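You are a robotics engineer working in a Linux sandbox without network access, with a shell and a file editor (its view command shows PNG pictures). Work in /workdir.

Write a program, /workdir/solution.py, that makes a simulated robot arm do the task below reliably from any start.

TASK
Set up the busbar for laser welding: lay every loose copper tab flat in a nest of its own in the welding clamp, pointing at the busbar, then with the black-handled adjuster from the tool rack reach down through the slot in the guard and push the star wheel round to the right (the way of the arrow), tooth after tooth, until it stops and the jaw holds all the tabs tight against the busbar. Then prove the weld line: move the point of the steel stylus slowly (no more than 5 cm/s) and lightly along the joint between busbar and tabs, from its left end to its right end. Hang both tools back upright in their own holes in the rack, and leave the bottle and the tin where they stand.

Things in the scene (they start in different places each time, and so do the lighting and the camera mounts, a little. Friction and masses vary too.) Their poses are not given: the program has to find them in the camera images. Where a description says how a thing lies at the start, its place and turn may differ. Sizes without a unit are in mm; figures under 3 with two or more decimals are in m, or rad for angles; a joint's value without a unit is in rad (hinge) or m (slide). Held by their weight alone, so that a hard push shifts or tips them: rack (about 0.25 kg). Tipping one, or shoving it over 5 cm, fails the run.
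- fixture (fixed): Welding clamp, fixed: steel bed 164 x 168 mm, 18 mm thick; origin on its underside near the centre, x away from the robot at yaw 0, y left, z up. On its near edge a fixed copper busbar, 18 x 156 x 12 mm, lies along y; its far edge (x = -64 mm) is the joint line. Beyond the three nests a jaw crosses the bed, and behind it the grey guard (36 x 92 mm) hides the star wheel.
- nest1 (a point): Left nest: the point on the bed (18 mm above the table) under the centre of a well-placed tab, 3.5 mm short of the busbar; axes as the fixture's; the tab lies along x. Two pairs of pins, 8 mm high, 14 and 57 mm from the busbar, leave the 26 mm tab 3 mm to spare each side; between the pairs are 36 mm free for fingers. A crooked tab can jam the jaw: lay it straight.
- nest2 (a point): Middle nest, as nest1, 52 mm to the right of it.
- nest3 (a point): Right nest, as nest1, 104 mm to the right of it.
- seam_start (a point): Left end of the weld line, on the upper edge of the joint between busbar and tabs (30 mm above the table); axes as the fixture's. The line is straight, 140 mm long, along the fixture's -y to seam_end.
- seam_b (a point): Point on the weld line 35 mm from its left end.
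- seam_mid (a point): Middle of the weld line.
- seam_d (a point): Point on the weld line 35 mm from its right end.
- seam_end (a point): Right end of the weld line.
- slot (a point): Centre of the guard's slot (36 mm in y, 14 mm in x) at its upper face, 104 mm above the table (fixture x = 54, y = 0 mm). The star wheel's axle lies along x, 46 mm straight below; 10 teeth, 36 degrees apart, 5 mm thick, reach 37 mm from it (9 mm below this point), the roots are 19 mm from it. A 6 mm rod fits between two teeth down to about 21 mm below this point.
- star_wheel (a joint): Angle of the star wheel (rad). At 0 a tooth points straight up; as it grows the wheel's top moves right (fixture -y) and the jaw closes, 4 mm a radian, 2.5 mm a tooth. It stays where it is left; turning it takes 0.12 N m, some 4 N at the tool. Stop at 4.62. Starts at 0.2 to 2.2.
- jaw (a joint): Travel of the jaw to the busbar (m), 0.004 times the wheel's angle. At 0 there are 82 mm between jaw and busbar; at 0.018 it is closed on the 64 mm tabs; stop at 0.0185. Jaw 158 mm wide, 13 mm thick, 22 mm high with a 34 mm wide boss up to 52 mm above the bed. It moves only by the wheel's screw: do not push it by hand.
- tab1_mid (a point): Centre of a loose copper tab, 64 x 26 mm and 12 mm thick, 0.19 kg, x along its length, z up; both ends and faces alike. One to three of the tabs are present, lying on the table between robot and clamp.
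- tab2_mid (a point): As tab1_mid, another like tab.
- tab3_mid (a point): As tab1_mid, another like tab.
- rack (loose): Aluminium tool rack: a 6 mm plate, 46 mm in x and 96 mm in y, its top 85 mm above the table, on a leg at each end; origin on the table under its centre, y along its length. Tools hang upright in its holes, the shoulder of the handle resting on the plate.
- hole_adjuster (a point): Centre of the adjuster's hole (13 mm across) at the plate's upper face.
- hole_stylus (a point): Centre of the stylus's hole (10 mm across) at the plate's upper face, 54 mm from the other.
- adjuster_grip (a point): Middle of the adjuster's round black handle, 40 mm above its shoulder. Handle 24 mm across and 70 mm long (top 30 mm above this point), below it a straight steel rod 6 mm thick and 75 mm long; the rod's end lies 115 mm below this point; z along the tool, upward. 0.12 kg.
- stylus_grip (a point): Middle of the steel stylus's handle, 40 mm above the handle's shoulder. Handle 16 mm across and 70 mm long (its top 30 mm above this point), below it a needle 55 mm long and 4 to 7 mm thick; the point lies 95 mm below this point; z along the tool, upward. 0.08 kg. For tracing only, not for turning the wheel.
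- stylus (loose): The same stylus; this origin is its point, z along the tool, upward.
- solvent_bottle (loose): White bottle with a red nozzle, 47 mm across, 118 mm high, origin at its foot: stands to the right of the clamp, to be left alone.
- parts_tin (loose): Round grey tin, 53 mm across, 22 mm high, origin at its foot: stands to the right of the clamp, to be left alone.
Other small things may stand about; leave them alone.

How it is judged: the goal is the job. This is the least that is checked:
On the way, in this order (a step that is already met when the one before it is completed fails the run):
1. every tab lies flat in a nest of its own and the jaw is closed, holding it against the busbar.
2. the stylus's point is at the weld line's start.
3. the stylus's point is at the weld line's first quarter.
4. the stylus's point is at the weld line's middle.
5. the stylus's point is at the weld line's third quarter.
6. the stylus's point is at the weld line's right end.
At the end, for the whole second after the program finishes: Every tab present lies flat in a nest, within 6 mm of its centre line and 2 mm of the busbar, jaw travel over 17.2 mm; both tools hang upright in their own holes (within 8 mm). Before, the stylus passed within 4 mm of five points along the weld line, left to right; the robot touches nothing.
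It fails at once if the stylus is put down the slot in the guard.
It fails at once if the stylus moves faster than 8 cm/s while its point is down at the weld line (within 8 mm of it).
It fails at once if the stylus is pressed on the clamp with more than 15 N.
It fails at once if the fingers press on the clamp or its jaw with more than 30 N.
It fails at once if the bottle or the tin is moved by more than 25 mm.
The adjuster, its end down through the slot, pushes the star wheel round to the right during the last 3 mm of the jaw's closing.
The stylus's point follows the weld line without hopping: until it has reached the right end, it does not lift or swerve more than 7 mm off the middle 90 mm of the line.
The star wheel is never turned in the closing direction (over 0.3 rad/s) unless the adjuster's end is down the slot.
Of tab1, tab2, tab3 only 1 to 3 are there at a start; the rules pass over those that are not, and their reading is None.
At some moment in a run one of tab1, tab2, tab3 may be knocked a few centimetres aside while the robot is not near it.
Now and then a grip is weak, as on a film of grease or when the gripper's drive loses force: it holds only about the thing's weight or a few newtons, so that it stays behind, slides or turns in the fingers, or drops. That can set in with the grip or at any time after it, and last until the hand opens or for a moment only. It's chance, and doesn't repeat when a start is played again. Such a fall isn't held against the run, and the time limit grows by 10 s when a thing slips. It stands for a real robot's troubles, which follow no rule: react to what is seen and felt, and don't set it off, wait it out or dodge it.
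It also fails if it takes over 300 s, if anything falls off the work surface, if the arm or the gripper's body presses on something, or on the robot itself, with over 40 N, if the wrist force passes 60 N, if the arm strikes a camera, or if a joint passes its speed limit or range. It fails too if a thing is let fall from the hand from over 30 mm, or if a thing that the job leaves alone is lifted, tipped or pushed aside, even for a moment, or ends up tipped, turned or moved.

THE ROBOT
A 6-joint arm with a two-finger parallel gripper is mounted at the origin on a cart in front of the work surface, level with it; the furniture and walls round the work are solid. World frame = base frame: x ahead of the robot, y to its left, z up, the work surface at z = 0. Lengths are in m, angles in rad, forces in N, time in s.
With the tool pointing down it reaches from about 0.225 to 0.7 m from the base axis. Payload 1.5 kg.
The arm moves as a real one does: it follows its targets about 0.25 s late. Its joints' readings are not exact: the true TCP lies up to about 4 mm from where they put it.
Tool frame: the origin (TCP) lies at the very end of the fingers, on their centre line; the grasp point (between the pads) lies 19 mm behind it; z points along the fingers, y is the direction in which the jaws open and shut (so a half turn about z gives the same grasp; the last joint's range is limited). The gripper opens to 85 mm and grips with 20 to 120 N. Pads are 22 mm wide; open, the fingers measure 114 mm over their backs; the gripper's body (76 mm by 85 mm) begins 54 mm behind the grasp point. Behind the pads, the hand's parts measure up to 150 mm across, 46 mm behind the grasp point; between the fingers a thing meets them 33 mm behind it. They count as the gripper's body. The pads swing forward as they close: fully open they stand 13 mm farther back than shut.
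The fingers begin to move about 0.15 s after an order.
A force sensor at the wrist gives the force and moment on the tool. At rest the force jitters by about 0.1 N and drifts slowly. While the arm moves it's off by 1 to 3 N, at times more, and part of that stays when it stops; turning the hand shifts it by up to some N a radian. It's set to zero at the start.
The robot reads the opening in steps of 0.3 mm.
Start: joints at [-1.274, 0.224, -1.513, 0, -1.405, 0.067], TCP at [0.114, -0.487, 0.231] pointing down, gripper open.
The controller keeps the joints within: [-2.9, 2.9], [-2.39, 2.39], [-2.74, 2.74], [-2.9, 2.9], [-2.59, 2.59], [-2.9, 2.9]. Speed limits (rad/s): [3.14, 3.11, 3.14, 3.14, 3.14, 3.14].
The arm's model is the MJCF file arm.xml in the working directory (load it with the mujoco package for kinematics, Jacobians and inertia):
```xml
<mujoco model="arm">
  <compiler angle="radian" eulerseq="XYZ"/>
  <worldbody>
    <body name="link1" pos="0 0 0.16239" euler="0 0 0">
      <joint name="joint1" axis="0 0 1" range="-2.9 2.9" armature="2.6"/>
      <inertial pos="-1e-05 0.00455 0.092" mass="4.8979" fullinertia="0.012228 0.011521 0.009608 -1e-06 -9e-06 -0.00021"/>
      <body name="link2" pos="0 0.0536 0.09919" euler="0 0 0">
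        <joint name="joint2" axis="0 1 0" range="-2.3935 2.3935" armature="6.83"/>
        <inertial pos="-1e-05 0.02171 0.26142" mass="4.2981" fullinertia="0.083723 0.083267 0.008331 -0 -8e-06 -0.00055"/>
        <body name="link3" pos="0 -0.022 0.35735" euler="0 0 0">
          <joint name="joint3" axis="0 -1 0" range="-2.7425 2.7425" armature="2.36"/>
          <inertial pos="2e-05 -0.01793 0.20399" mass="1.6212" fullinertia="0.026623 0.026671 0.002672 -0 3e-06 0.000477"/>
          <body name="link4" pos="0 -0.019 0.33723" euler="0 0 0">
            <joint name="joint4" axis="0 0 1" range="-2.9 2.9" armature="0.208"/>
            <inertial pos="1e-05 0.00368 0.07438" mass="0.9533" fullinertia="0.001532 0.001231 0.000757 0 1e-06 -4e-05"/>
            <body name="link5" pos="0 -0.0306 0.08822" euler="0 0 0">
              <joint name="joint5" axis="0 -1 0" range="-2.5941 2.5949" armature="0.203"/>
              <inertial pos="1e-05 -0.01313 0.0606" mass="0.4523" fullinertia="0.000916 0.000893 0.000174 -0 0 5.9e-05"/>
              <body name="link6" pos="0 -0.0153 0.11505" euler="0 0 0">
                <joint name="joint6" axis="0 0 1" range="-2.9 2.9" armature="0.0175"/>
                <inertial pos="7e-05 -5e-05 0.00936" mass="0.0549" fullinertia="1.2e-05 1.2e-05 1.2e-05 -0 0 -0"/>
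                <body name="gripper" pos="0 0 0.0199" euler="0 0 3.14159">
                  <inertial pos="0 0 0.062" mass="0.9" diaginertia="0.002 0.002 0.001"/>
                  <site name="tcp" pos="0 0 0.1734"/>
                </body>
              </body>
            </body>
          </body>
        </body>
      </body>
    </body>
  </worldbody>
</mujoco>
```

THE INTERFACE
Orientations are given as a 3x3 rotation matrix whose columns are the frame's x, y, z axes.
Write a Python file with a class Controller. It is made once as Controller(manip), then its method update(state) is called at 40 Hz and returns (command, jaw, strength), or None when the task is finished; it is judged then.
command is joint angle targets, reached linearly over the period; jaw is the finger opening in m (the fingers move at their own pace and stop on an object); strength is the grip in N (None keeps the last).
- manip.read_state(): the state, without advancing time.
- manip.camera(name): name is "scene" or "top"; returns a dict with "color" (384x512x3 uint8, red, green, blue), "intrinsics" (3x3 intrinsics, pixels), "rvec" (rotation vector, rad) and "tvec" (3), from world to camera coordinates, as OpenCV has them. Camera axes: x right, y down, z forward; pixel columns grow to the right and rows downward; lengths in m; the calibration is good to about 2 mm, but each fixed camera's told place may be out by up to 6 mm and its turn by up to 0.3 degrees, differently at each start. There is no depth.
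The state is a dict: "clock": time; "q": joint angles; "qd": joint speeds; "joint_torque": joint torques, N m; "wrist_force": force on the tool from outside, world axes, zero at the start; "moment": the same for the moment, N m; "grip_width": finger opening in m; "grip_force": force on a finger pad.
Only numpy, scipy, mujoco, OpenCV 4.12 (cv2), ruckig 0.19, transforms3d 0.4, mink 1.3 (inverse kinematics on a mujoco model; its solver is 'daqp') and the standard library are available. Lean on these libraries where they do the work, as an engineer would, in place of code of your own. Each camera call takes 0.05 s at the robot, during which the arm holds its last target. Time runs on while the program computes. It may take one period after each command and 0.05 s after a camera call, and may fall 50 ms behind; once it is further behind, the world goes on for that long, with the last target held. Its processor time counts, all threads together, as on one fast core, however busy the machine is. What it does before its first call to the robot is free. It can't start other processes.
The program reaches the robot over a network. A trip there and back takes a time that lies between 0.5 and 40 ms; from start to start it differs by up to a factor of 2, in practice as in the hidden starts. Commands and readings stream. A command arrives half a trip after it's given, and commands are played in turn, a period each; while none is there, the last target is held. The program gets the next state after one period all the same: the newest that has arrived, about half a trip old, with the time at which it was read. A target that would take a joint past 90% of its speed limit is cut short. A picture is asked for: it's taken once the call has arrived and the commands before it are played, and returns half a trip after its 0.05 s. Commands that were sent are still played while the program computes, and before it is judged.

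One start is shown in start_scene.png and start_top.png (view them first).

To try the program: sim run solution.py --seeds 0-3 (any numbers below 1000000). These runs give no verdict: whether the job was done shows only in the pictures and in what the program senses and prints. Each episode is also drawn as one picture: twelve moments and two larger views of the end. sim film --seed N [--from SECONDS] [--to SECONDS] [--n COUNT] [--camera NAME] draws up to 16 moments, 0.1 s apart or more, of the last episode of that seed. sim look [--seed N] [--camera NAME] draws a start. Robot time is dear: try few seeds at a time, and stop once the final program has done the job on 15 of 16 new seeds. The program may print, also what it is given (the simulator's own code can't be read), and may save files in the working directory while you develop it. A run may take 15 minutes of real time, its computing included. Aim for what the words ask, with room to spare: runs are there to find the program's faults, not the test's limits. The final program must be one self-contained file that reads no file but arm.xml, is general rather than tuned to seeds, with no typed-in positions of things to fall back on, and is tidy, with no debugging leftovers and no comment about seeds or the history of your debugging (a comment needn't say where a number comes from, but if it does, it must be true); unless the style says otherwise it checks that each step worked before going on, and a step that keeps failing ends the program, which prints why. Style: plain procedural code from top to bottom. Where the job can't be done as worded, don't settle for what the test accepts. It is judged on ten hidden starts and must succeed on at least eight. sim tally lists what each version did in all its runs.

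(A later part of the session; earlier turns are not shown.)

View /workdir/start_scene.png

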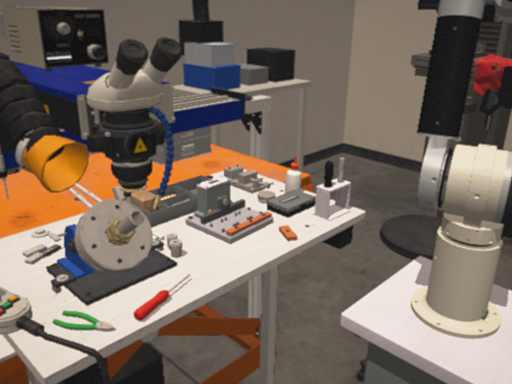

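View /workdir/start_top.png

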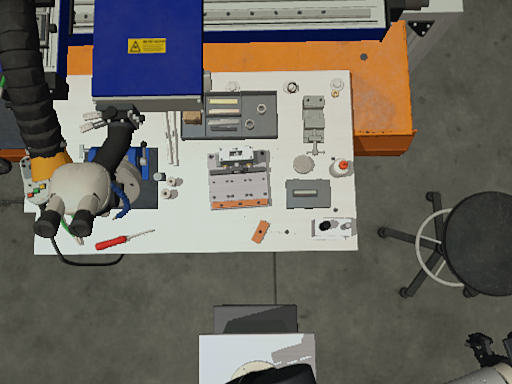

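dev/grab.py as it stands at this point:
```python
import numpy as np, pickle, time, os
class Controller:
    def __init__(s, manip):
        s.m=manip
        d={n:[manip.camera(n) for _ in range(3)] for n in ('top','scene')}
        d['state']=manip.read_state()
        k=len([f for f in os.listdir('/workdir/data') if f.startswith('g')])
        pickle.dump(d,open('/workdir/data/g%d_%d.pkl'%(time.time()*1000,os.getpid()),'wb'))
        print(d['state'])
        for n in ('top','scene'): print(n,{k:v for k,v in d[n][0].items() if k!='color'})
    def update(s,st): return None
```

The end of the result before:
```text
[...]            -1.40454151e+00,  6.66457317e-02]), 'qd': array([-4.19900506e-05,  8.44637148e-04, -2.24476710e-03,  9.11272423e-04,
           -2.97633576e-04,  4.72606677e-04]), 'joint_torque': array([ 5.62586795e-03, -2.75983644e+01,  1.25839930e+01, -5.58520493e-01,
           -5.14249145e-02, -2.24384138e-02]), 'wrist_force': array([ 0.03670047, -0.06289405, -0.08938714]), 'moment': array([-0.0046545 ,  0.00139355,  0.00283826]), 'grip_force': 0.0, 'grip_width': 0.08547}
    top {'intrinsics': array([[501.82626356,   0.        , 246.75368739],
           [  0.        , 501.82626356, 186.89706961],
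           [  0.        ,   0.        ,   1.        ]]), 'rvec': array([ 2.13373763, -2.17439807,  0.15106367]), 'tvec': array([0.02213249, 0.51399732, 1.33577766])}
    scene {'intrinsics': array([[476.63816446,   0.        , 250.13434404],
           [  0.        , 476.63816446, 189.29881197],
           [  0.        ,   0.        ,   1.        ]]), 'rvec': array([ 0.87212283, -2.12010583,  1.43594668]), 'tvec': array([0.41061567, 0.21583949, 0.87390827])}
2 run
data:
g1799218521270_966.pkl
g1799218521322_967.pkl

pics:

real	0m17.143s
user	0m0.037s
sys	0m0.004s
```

```bash
cd /workdir; sed -i 's/^        print(d.*//; s/^        for n in (.top.,.scene.): print.*//' dev/grab.py; rm data/*; for s in $(seq 0 15); do sim run dev/grab.py --seeds $s >/dev/null; mv data/g*.pkl data/s$s.pkl; done; ls data
cat > dev/mont.py <<'E'
import pickle,cv2,numpy as np
for n,box in (('top',(110,280,160,390)),('scene',(130,300,160,390))):
    ims=[]
    for s in range(16):
        d=pickle.load(open(f'data/s{s}.pkl','rb'))
        a=d[n][0]['color'][box[0]:box[1],box[2]:box[3],::-1]
        a=cv2.resize(a,None,fx=2,fy=2,interpolation=cv2.INTER_CUBIC);cv2.putText(a,str(s),(5,25),0,.8,(0,0,255),2);ims.append(a)
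        R=cv2.Rodrigues(d[n][0]['rvec'])[0];print(n,s,(-R.T@d[n][0]['tvec']).round(3), np.std(d[n][0]['color'].astype(float)-d[n][1]['color']))
    cv2.imwrite(f'/tmp/{n}.png',np.vstack([np.hstack(ims[i:i+4]) for i in range(0,16,4)]))
E
python dev/mont.py
```

View /tmp/top.png

View /tmp/scene.png

```text
s0.pkl
s1.pkl
s10.pkl
s11.pkl
s12.pkl
s13.pkl
s14.pkl
s15.pkl
s2.pkl
s3.pkl
s4.pkl
s5.pkl
s6.pkl
s7.pkl
s8.pkl
s9.pkl
top 0 [0.331 0.032 1.397] 0.8929642180700496
top 1 [0.33  0.021 1.393] 0.9031651635719168
top 2 [0.317 0.014 1.421] 0.9615468910255331
top 3 [0.332 0.014 1.416] 0.9144466761892341
top 4 [0.333 0.02  1.389] 0.9128425867696857
top 5 [0.307 0.02  1.419] 0.9201446002956889
top 6 [3.15e-01 1.00e-03 1.42e+00] 0.9187712324738683
top 7 [0.332 0.03  1.389] 0.9785915332246721
top 8 [0.306 0.026 1.411] 0.915869491804587
top 9 [0.305 0.015 1.416] 0.9236974121897542
top 10 [0.32  0.016 1.423] 0.864023293524274
top 11 [0.308 0.018 1.391] 0.9146707839231343
top 12 [0.312 0.012 1.422] 0.9251363032070488
top 13 [0.331 0.006 1.399] 0.8439559360593957
top 14 [0.307 0.016 1.391] 0.8840391321997346
top 15 [0.311 0.004 1.39 ] 0.8184573822002497
scene 0 [-0.245  0.788  0.523] 1.7240109913211543
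scene 1 [-0.228  0.807  0.525] 1.9422704788255556
scene 2 [-0.249  0.788  0.531] 1.8314714770826352
scene 3 [-0.24   0.8    0.535] 1.9702593791230725
scene 4 [-0.233  0.811  0.547] 1.9879144336599441
scene 5 [-0.238  0.816  0.524] 2.2518949897238145
scene 6 [-0.227  0.816  0.548] 1.9209374974814417
scene 7 [-0.259  0.795  0.52 ] 1.9767539160085668
scene 8 [-0.259  0.808  0.543] 1.8038168435581037
scene 9 [-0.248  0.821  0.523] 2.1083842889951443
scene 10 [-0.258  0.81   0.521] 1.7517621435695436
scene 11 [-0.257  0.812  0.543] 1.9768723071819239
scene 12 [-0.228  0.804  0.538] 2.1295000227091028
scene 13 [-0.24   0.806  0.525] 1.9941961048400283
scene 14 [-0.239  0.804  0.521] 1.7168167466528081
scene 15 [-0.263  0.801  0.52 ] 2.1682479194969755
```

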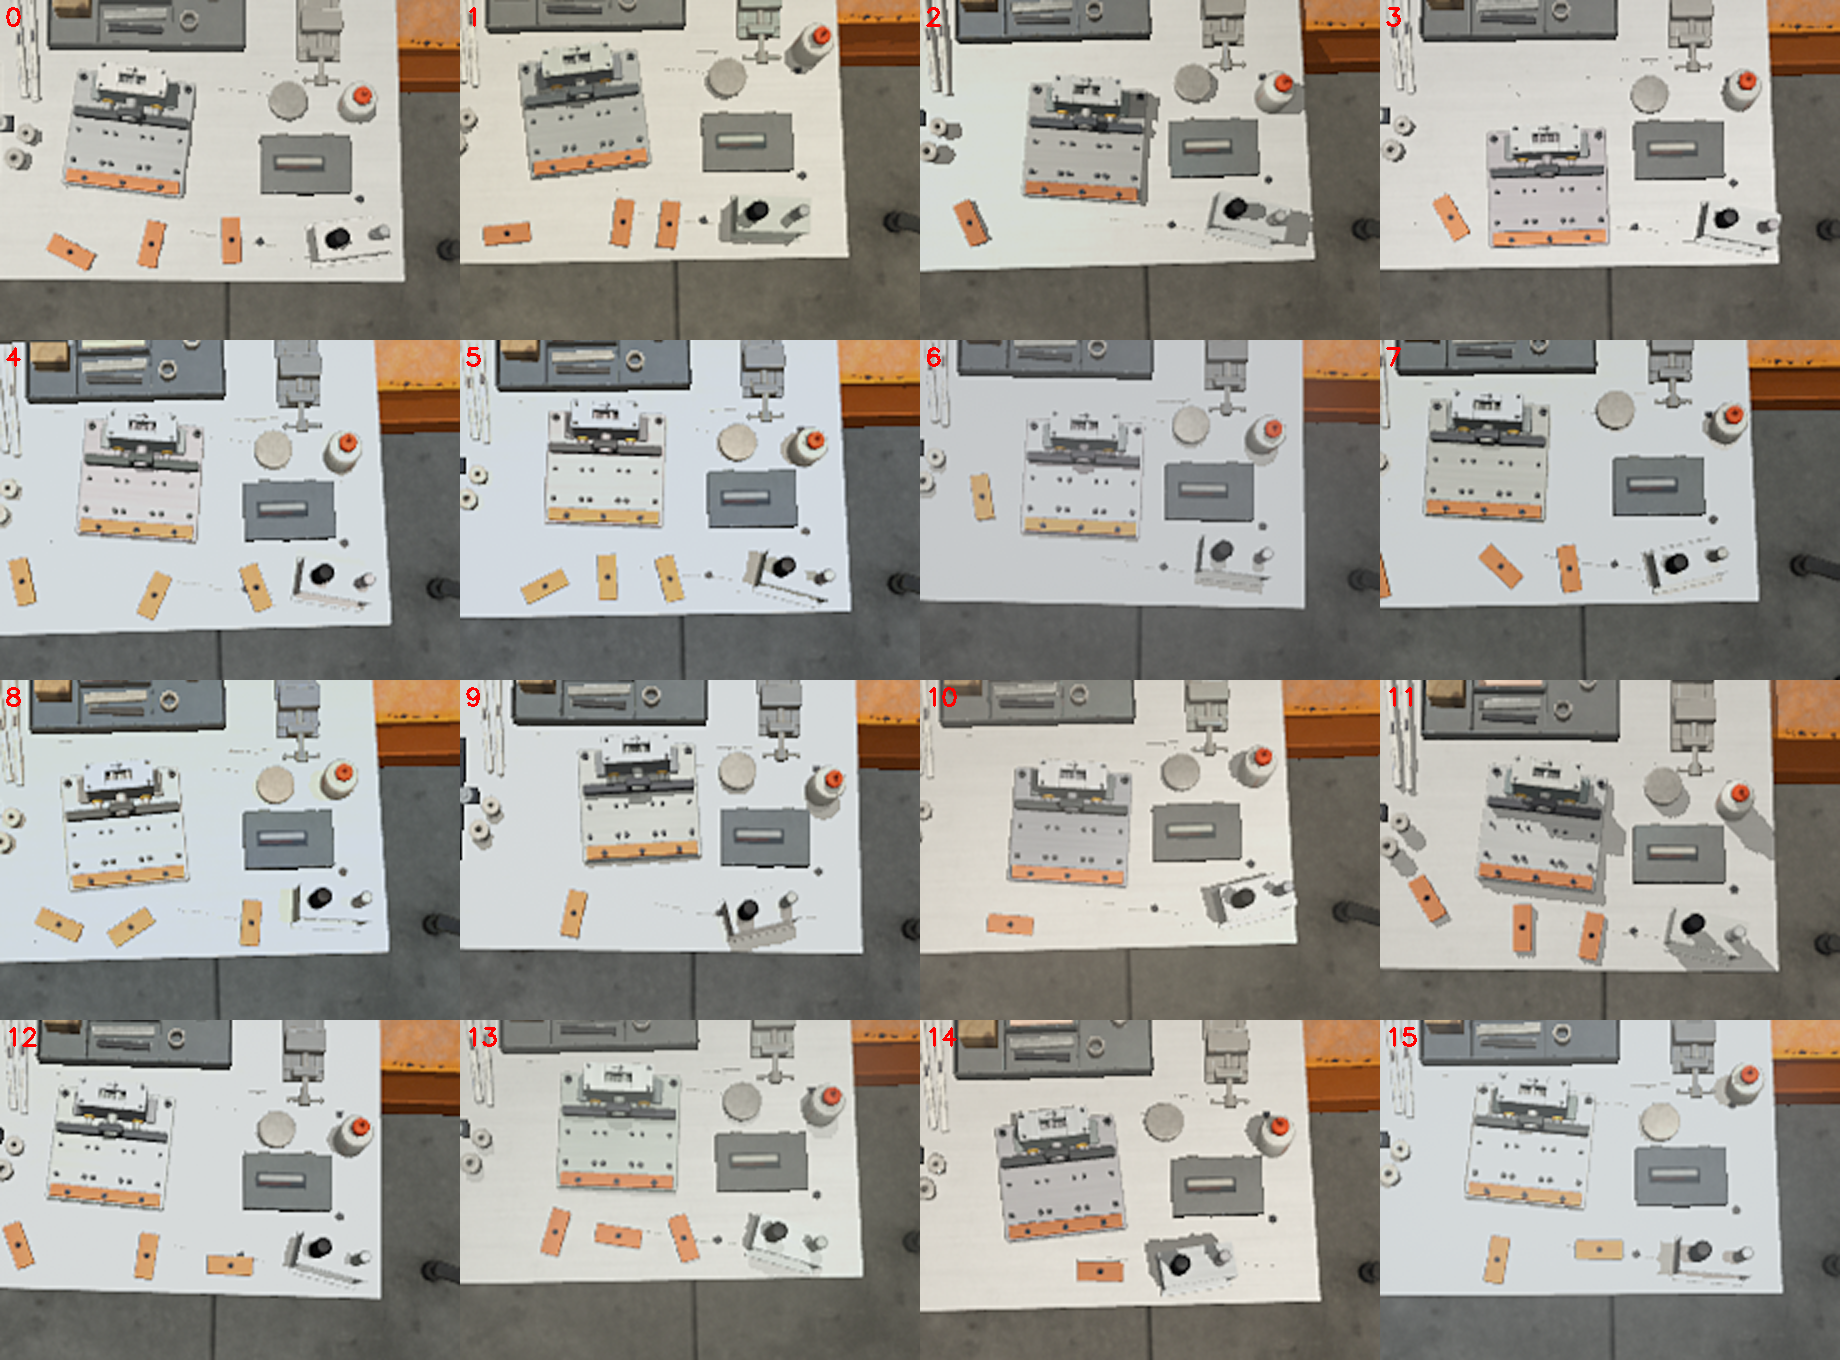

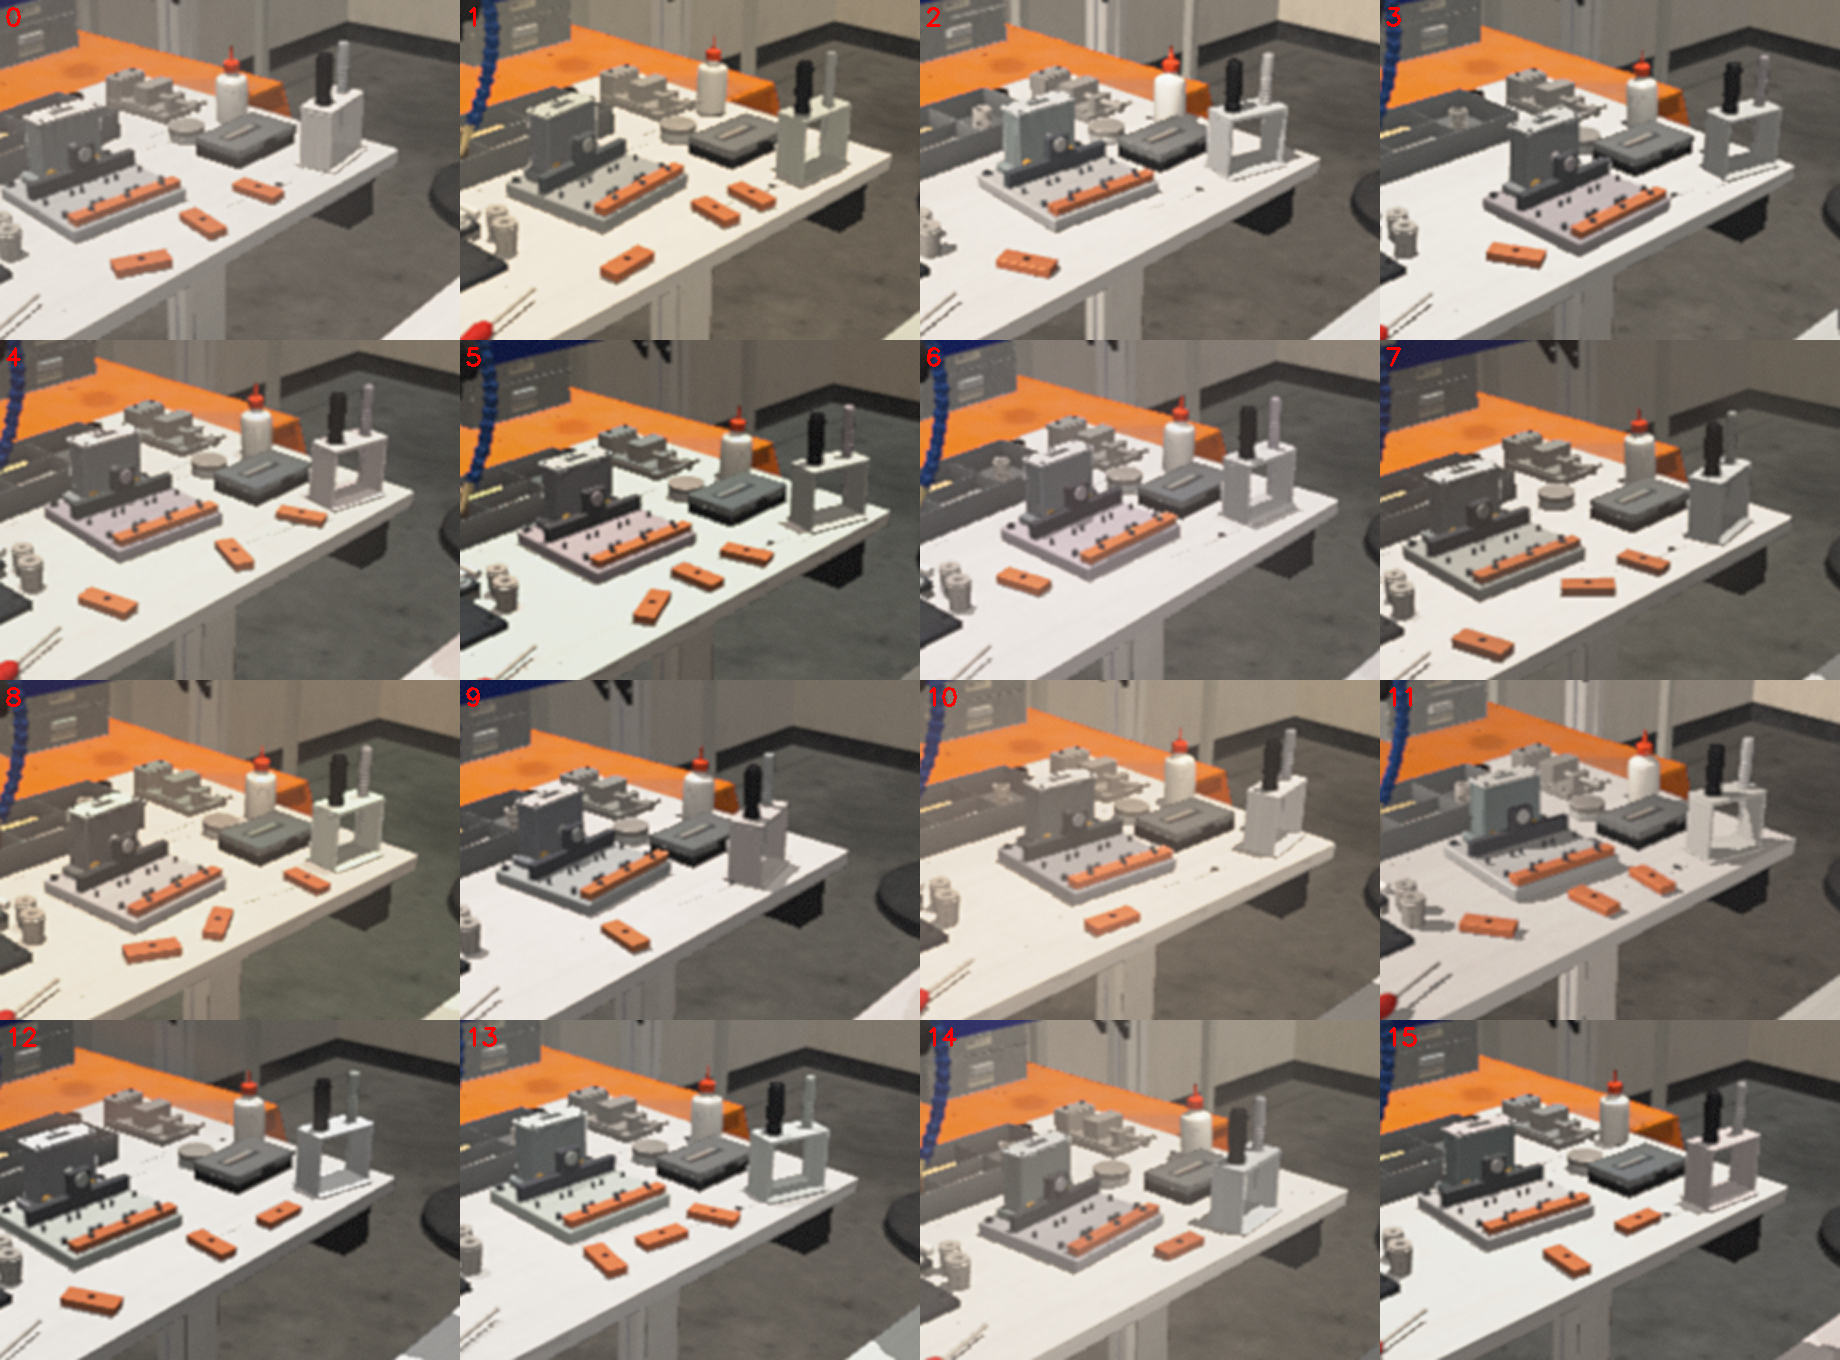

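```bash
cd /workdir; cat > dev/ortho.py <<'E'
import pickle,cv2,numpy as np
def proj(c,P):
    R=cv2.Rodrigues(c['rvec'])[0];p=(P@R.T+c['tvec'])@c['intrinsics'].T;return p[...,:2]/p[...,2:]
def ortho(c,x0,x1,y0,y1,z,res):
    X,Y=np.meshgrid(np.arange(x1,x0,-res),np.arange(y1,y0,-res),indexing='ij')
    uv=proj(c,np.stack([X,Y,X*0+z],-1)).astype(np.float32)
    return cv2.remap(c['color'],uv[...,0],uv[...,1],cv2.INTER_CUBIC)[...,::-1].copy()
if __name__=='__main__':
    ims=[];im2=[]
    for s in range(16):
        d=pickle.load(open(f'data/s{s}.pkl','rb'))
        ims.append(ortho(d['top'][0],.31,.49,-.36,-.12,.085,.0005))
    cv2.imwrite('/tmp/a.png',np.vstack([np.hstack(ims[i:i+4]) for i in range(0,16,4)]))
    d=pickle.load(open(f'data/s5.pkl','rb'))
    a=ortho(d['top'][0],.25,.85,-.4,.45,.0,.0005)
    for x in np.arange(.3,.85,.1): cv2.putText(a,'%.1f'%x,(0,int((.85-x)/.0005)),0,.7,(0,0,255),2)
    for y in np.arange(-.3,.45,.1): cv2.putText(a,'|%.1f'%y,(int((.45-y)/.0005),1190),0,.7,(0,0,255),2)
    cv2.imwrite('/tmp/b.png',a)
    cv2.imwrite('/tmp/c.png',cv2.resize(d['top'][0]['color'][135:250,185:285,::-1],None,fx=11,fy=11,interpolation=cv2.INTER_NEAREST))
E
python dev/ortho.py
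```

View /tmp/a.png

View /tmp/b.png

View /tmp/c.png

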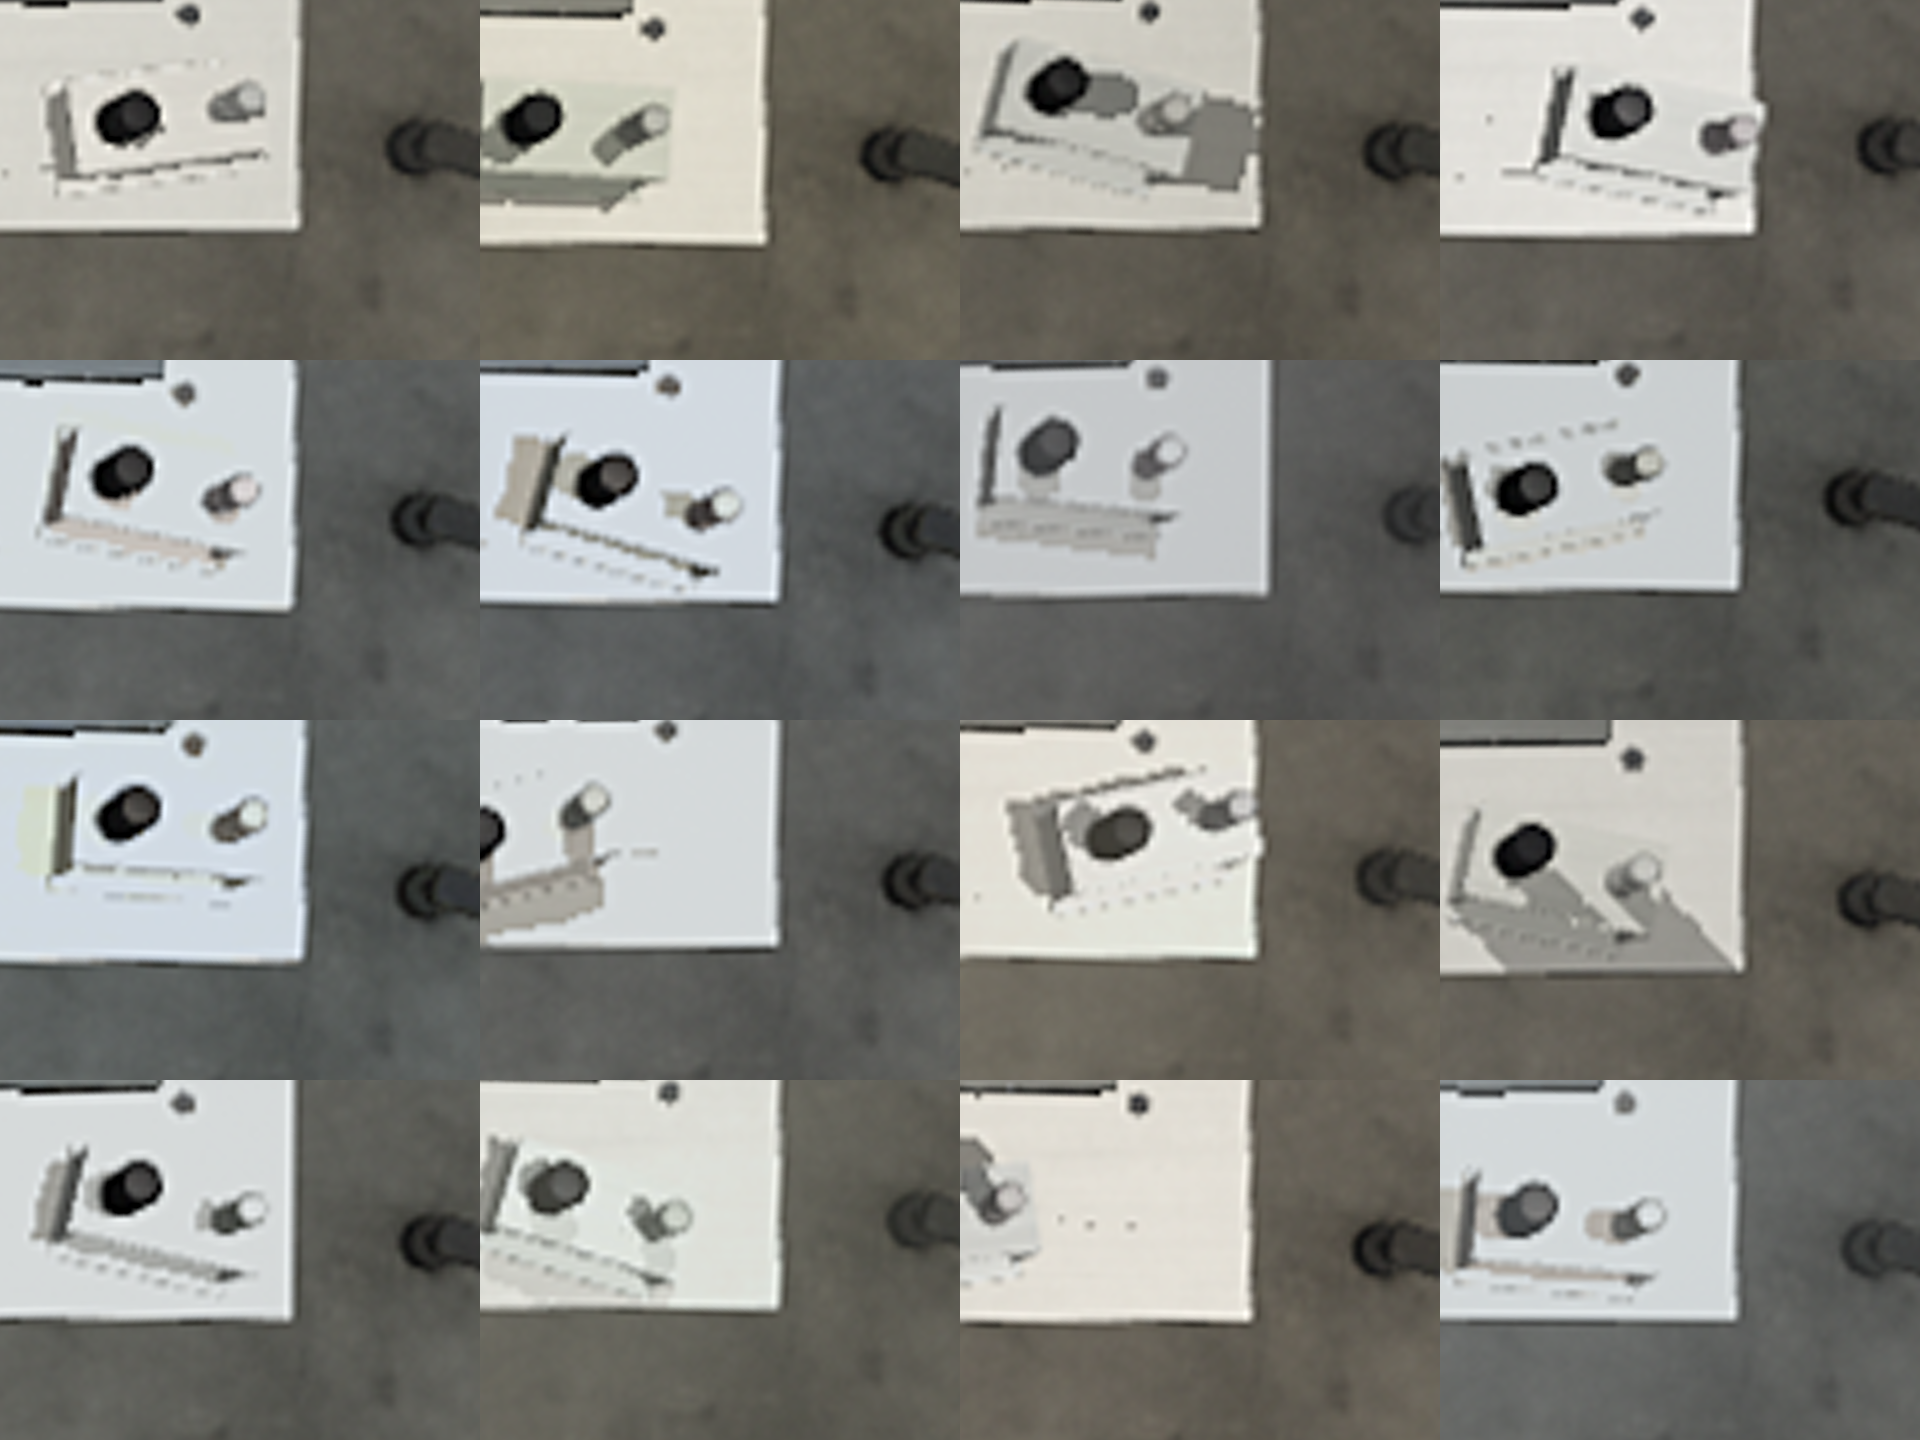

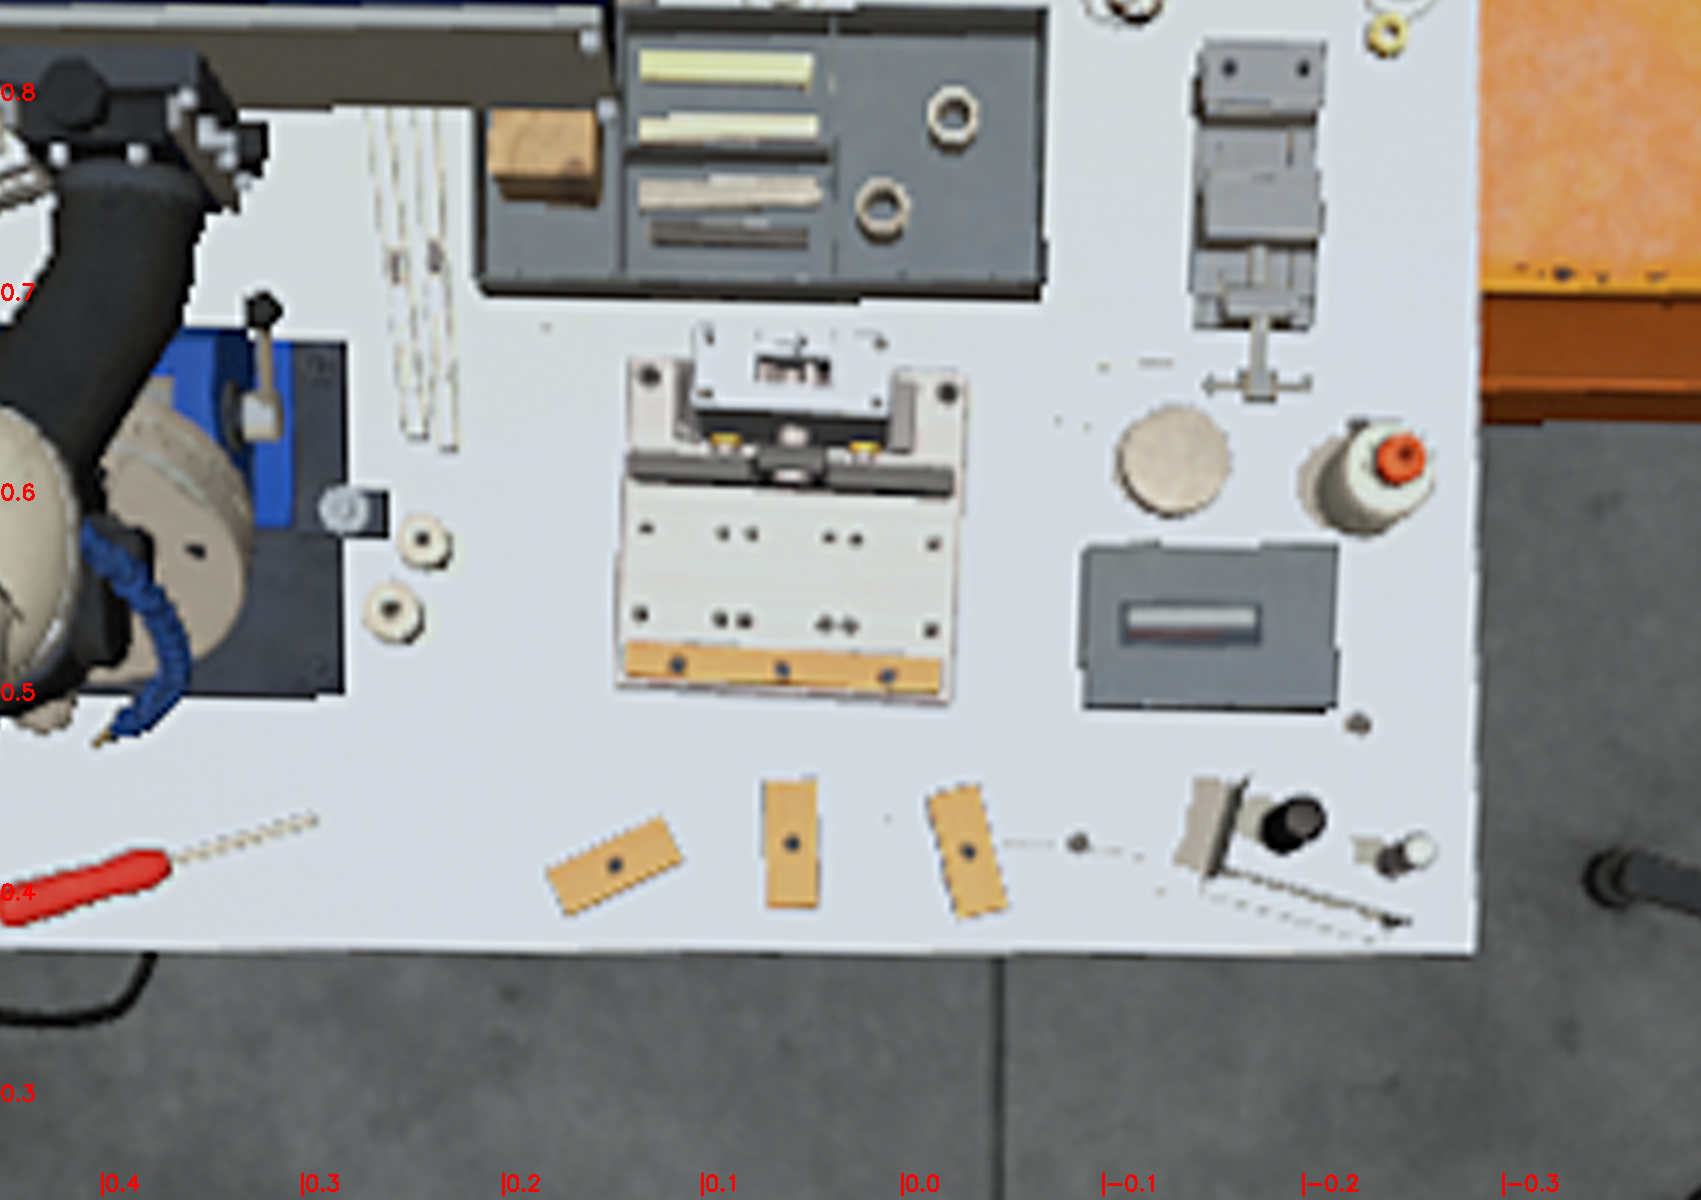

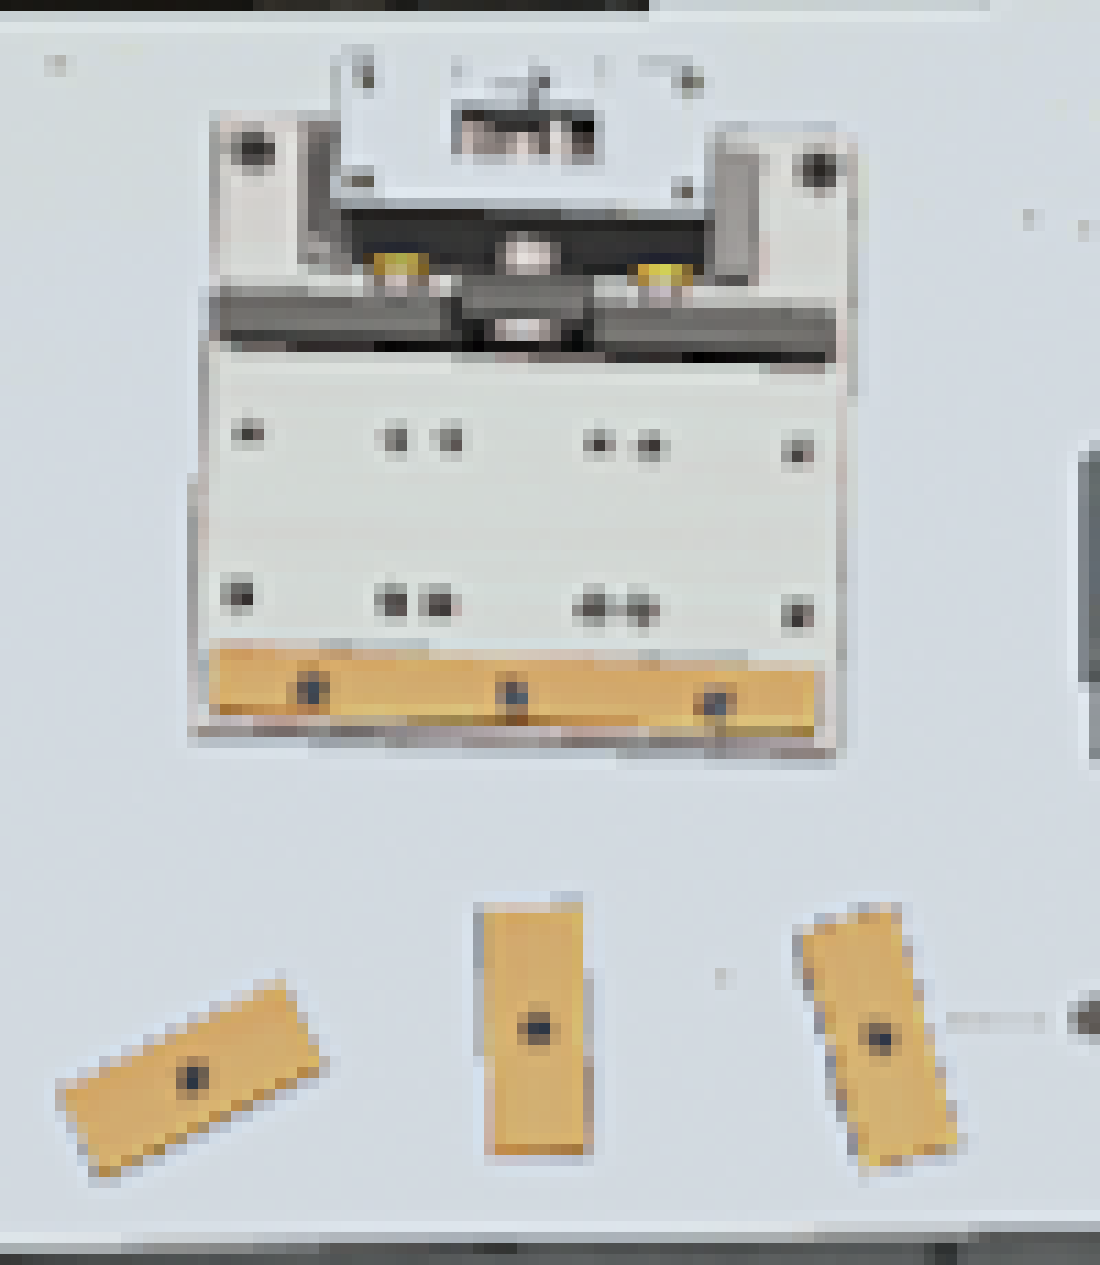

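```bash
cd /workdir; cat > dev/vis.py <<'E'
import numpy as np, cv2
from scipy.optimize import least_squares, minimize
from scipy.ndimage import map_coordinates
TAB = np.array([0.064, 0.026, 0.012])
def rot2(a):
    return np.array([[np.cos(a), -np.sin(a)], [np.sin(a), np.cos(a)]])
def project(cam, points):
    p = (points @ cam["R"].T + cam["tvec"]) @ cam["intrinsics"].T
    return p[..., :2] / p[..., 2:]
def unproject(cam, pixels, z):
    pixels=np.asarray(pixels,float)
    rays = np.concatenate([pixels, np.ones(pixels.shape[:-1] + (1,))], -1) @ np.linalg.inv(cam["intrinsics"]).T @ cam["R"]
    eye = -cam["R"].T @ cam["tvec"]
    return (eye + rays * ((z - eye[2]) / rays[..., 2:]))[..., :2]
def sample(image, pixels):
    return map_coordinates(image, [pixels[..., 1], pixels[..., 0]], order=1, mode="nearest")
def place(pose, pts):
    pts=np.array(pts,float); pts[...,:2]=pts[...,:2]@rot2(pose[2]).T+pose[:2]; return pts
def prep(shots):
    c=dict(shots[0]); c['R']=cv2.Rodrigues(c['rvec'])[0]
    c['rgb']=np.mean([s['color'] for s in shots],0).astype(np.float32); c['grey']=c['rgb'].mean(2); return c
def copper(c):
    r,g,b=c['rgb'].transpose(2,0,1)
    return (r-b)/(r+b+20)
def blobs(c):
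    r,g,b=c['rgb'].transpose(2,0,1)
    ch=copper(c)
    m=(ch>0.16)&((g-b)>0.2*(r-b))&(r>70)
    n,l,st,ce=cv2.connectedComponentsWithStats(m.astype(np.uint8))
    out=[]
    for i in range(1,n):
        if not 60<st[i,4]<1500: continue
        v,u=np.nonzero(l==i)
        xy=unproject(c,np.c_[u,v],0.01)
        ctr=xy.mean(0);w,V=np.linalg.eigh(np.cov(xy.T))
        out.append((ctr,np.arctan2(V[1,1],V[0,1]),np.sqrt(12*w[::-1]),np.median(ch[v,u])))
    return out
E
cat > dev/t1.py <<'E'
import sys;sys.path.insert(0,'dev')
from vis import *
import pickle
from ortho import ortho
acc=[];acc2=[]
for s in range(16):
    d=pickle.load(open(f'data/s{s}.pkl','rb'));c=prep(d['top'])
    print(s)
    for b in blobs(c):
        print('  ',b[0].round(3),round(b[1],2),(b[2]*1000).round(0),round(float(b[3]),2))
E
python dev/t1.py
```

```text
0
   [1.006 0.31 ] 1.53 [114.  47.] 0.69
   [0.958 0.512] 3.11 [96. 76.] 0.58
   [0.775 0.177] 1.67 [52. 41.] 0.2
   [0.641 0.595] 2.05 [117.  61.] 0.58
   [0.671 0.695] 1.59 [69. 35.] 0.59
   [0.515 0.102] 1.45 [158.  19.] 0.36
   [ 0.433 -0.049] -3.12 [63. 26.] 0.36
   [0.428 0.061] 2.92 [64. 26.] 0.35
   [0.417 0.172] 1.1 [65. 25.] 0.35
1
   [0.994 0.323] 1.57 [113.  47.] 0.72
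   [0.947 0.523] 3.12 [94. 75.] 0.6
   [0.81  0.097] 1.53 [82. 14.] 0.18
   [0.768 0.186] 1.7 [53. 37.] 0.23
   [0.634 0.617] 1.54 [143.  80.] 0.6
   [0.509 0.074] 1.68 [158.  20.] 0.39
   [0.424 0.03 ] 2.99 [64. 25.] 0.39
   [ 0.42  -0.033] 3.0 [64. 25.] 0.39
   [0.411 0.189] 1.66 [65. 27.] 0.39
2
   [1.009 0.316] 1.58 [114.  47.] 0.72
   [0.96  0.518] -3.13 [96. 76.] 0.61
   [0.822 0.078] 1.43 [69. 16.] 0.17
   [0.782 0.182] 1.57 [52. 32.] 0.22
   [0.643 0.601] 2.04 [113.  60.] 0.6
   [0.675 0.696] 1.55 [68. 25.] 0.62
   [0.486 0.037] 1.47 [160.  19.] 0.38
   [0.445 0.195] -2.74 [64. 27.] 0.38
3
   [0.997 0.311] 1.59 [113.  47.] 0.7
   [0.951 0.512] 3.07 [94. 74.] 0.58
   [0.771 0.175] 1.68 [50. 37.] 0.2
   [0.632 0.592] 2.04 [117.  60.] 0.58
   [0.663 0.691] 1.53 [67. 34.] 0.6
   [0.446 0.163] -2.63 [65. 26.] 0.34
   [0.416 0.026] 1.59 [158.  18.] 0.34
4
   [0.991 0.312] 1.56 [114.  45.] 0.69
   [0.946 0.514] -3.11 [94. 74.] 0.56
   [0.767 0.179] 1.64 [52. 33.] 0.2
   [0.63  0.596] 2.03 [117.  60.] 0.56
   [0.66 0.68] 2.01 [40. 33.] 0.63
   [0.511 0.062] 1.47 [156.  18.] 0.29
   [0.442 0.219] -2.93 [64. 26.] 0.29
   [ 0.424 -0.1  ] -2.82 [63. 25.] 0.29
   [0.417 0.039] 2.69 [63. 25.] 0.28
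5
   [1.001 0.31 ] 1.55 [111.  45.] 0.68
   [0.951 0.51 ] 3.11 [95. 75.] 0.57
   [0.773 0.177] 1.52 [54. 37.] 0.22
   [0.639 0.593] 2.04 [114.  60.] 0.56
   [0.668 0.69 ] 1.57 [71. 25.] 0.64
   [0.515 0.059] 1.51 [157.  17.] 0.3
   [0.427 0.054] -3.12 [62. 24.] 0.29
   [ 0.423 -0.033] -2.89 [63. 25.] 0.29
   [0.416 0.142] 2.02 [63. 25.] 0.3
6
   [1.002 0.32 ] 1.57 [114.  46.] 0.64
   [0.953 0.519] 3.11 [94. 74.] 0.57
   [0.778 0.178] 1.54 [50. 30.] 0.18
   [0.636 0.599] 2.05 [116.  59.] 0.57
   [0.664 0.693] 1.56 [62. 33.] 0.62
   [0.522 0.167] -2.96 [65. 25.] 0.23
   [0.484 0.026] 1.54 [156.  17.] 0.23
7
   [1.002 0.312] 1.58 [114.  48.] 0.7
   [0.954 0.516] -3.07 [97. 76.] 0.6
   [0.776 0.181] 1.56 [52. 29.] 0.21
   [0.633 0.596] 2.03 [115.  61.] 0.59
   [0.51  0.091] 1.51 [159.  19.] 0.37
   [0.431 0.068] -2.36 [63. 25.] 0.37
   [ 0.426 -0.027] -3.01 [63. 25.] 0.37
   [0.42  0.238] -2.9 [64. 26.] 0.37
8
   [1.006 0.309] 1.58 [112.  46.] 0.68
   [0.953 0.51 ] -3.12 [97. 77.] 0.58
   [0.775 0.177] 1.77 [53. 42.] 0.23
   [0.646 0.613] 1.52 [162.  76.] 0.57
   [0.489 0.073] 1.64 [157.  18.] 0.3
   [ 0.418 -0.098] 3.02 [63. 26.] 0.29
   [0.423 0.169] 1.13 [65. 25.] 0.28
   [0.418 0.069] 2.13 [63. 25.] 0.28
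9
   [1.015 0.317] 1.58 [114.  45.] 0.69
   [0.961 0.517] 3.12 [99. 75.] 0.59
   [0.786 0.181] 1.45 [52. 36.] 0.21
   [0.657 0.632] 1.46 [192.  73.] 0.59
   [0.524 0.024] 1.63 [158.  19.] 0.32
   [0.432 0.118] 2.96 [64. 26.] 0.31
10
   [1.    0.313] 1.57 [113.  47.] 0.65
   [0.953 0.516] 3.12 [95. 76.] 0.58
   [0.815 0.094] 1.58 [78. 15.] 0.17
   [0.774 0.181] 1.59 [55. 36.] 0.2
   [0.637 0.597] 2.04 [116.  60.] 0.55
   [0.665 0.682] 1.79 [46. 34.] 0.59
   [0.48  0.035] 1.48 [158.  18.] 0.31
   [0.412 0.117] 1.47 [64. 25.] 0.31
11
   [0.997 0.314] 1.58 [113.  48.] 0.71
   [0.943 0.515] -3.09 [98. 74.] 0.59
   [0.803 0.082] 1.57 [74. 11.] 0.17
   [0.768 0.178] 1.59 [51. 38.] 0.21
   [0.631 0.598] 2.07 [116.  60.] 0.59
   [0.655 0.691] 1.59 [60. 36.] 0.6
   [0.496 0.045] 1.46 [158.  19.] 0.36
   [0.463 0.194] -2.59 [65. 26.] 0.36
   [0.423 0.062] 3.13 [66. 26.] 0.36
   [ 0.414 -0.032] 2.97 [64. 26.] 0.36
12
   [1.003 0.318] 1.56 [112.  46.] 0.7
   [0.955 0.519] 3.13 [95. 75.] 0.59
   [0.777 0.181] 1.5 [53. 31.] 0.2
   [0.64 0.6 ] 2.05 [116.  60.] 0.59
   [0.671 0.697] 1.54 [68. 25.] 0.62
   [0.511 0.11 ] 1.49 [158.  17.] 0.34
   [0.436 0.228] -2.76 [64. 26.] 0.34
   [0.425 0.048] 3.03 [63. 25.] 0.31
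   [ 0.415 -0.07 ] 1.54 [63. 25.] 0.3
13
   [1.006 0.322] 1.58 [115.  47.] 0.58
   [0.959 0.523] 3.09 [95. 74.] 0.52
   [0.78  0.183] 1.59 [54. 27.] 0.18
   [0.64  0.604] 2.05 [118.  60.] 0.51
   [0.67  0.699] 1.49 [59. 34.] 0.51
   [0.52  0.052] 1.51 [156.  18.] 0.31
   [0.449 0.137] 2.84 [63. 26.] 0.31
   [ 0.436 -0.041] -2.85 [64. 25.] 0.32
   [0.441 0.049] 1.39 [63. 25.] 0.32
14
   [1.006 0.327] 1.57 [115.  47.] 0.71
   [0.95  0.528] -3.1 [97. 74.] 0.6
   [0.813 0.099] 1.57 [79. 15.] 0.17
   [0.77  0.186] 1.44 [55. 47.] 0.21
   [0.642 0.63 ] 1.53 [162.  76.] 0.6
   [0.485 0.065] 1.66 [157.  19.] 0.37
   [0.42  0.017] 1.51 [63. 26.] 0.36
15
   [1.007 0.325] 1.56 [113.  45.] 0.54
   [0.952 0.525] 3.12 [97. 73.] 0.5
   [0.778 0.184] 1.56 [51. 35.] 0.18
   [0.646 0.628] 1.5 [162.  78.] 0.48
   [0.513 0.067] 1.46 [156.  17.] 0.23
   [0.421 0.106] 2.97 [64. 25.] 0.24
   [ 0.434 -0.034] 1.53 [66. 23.] 0.23
```

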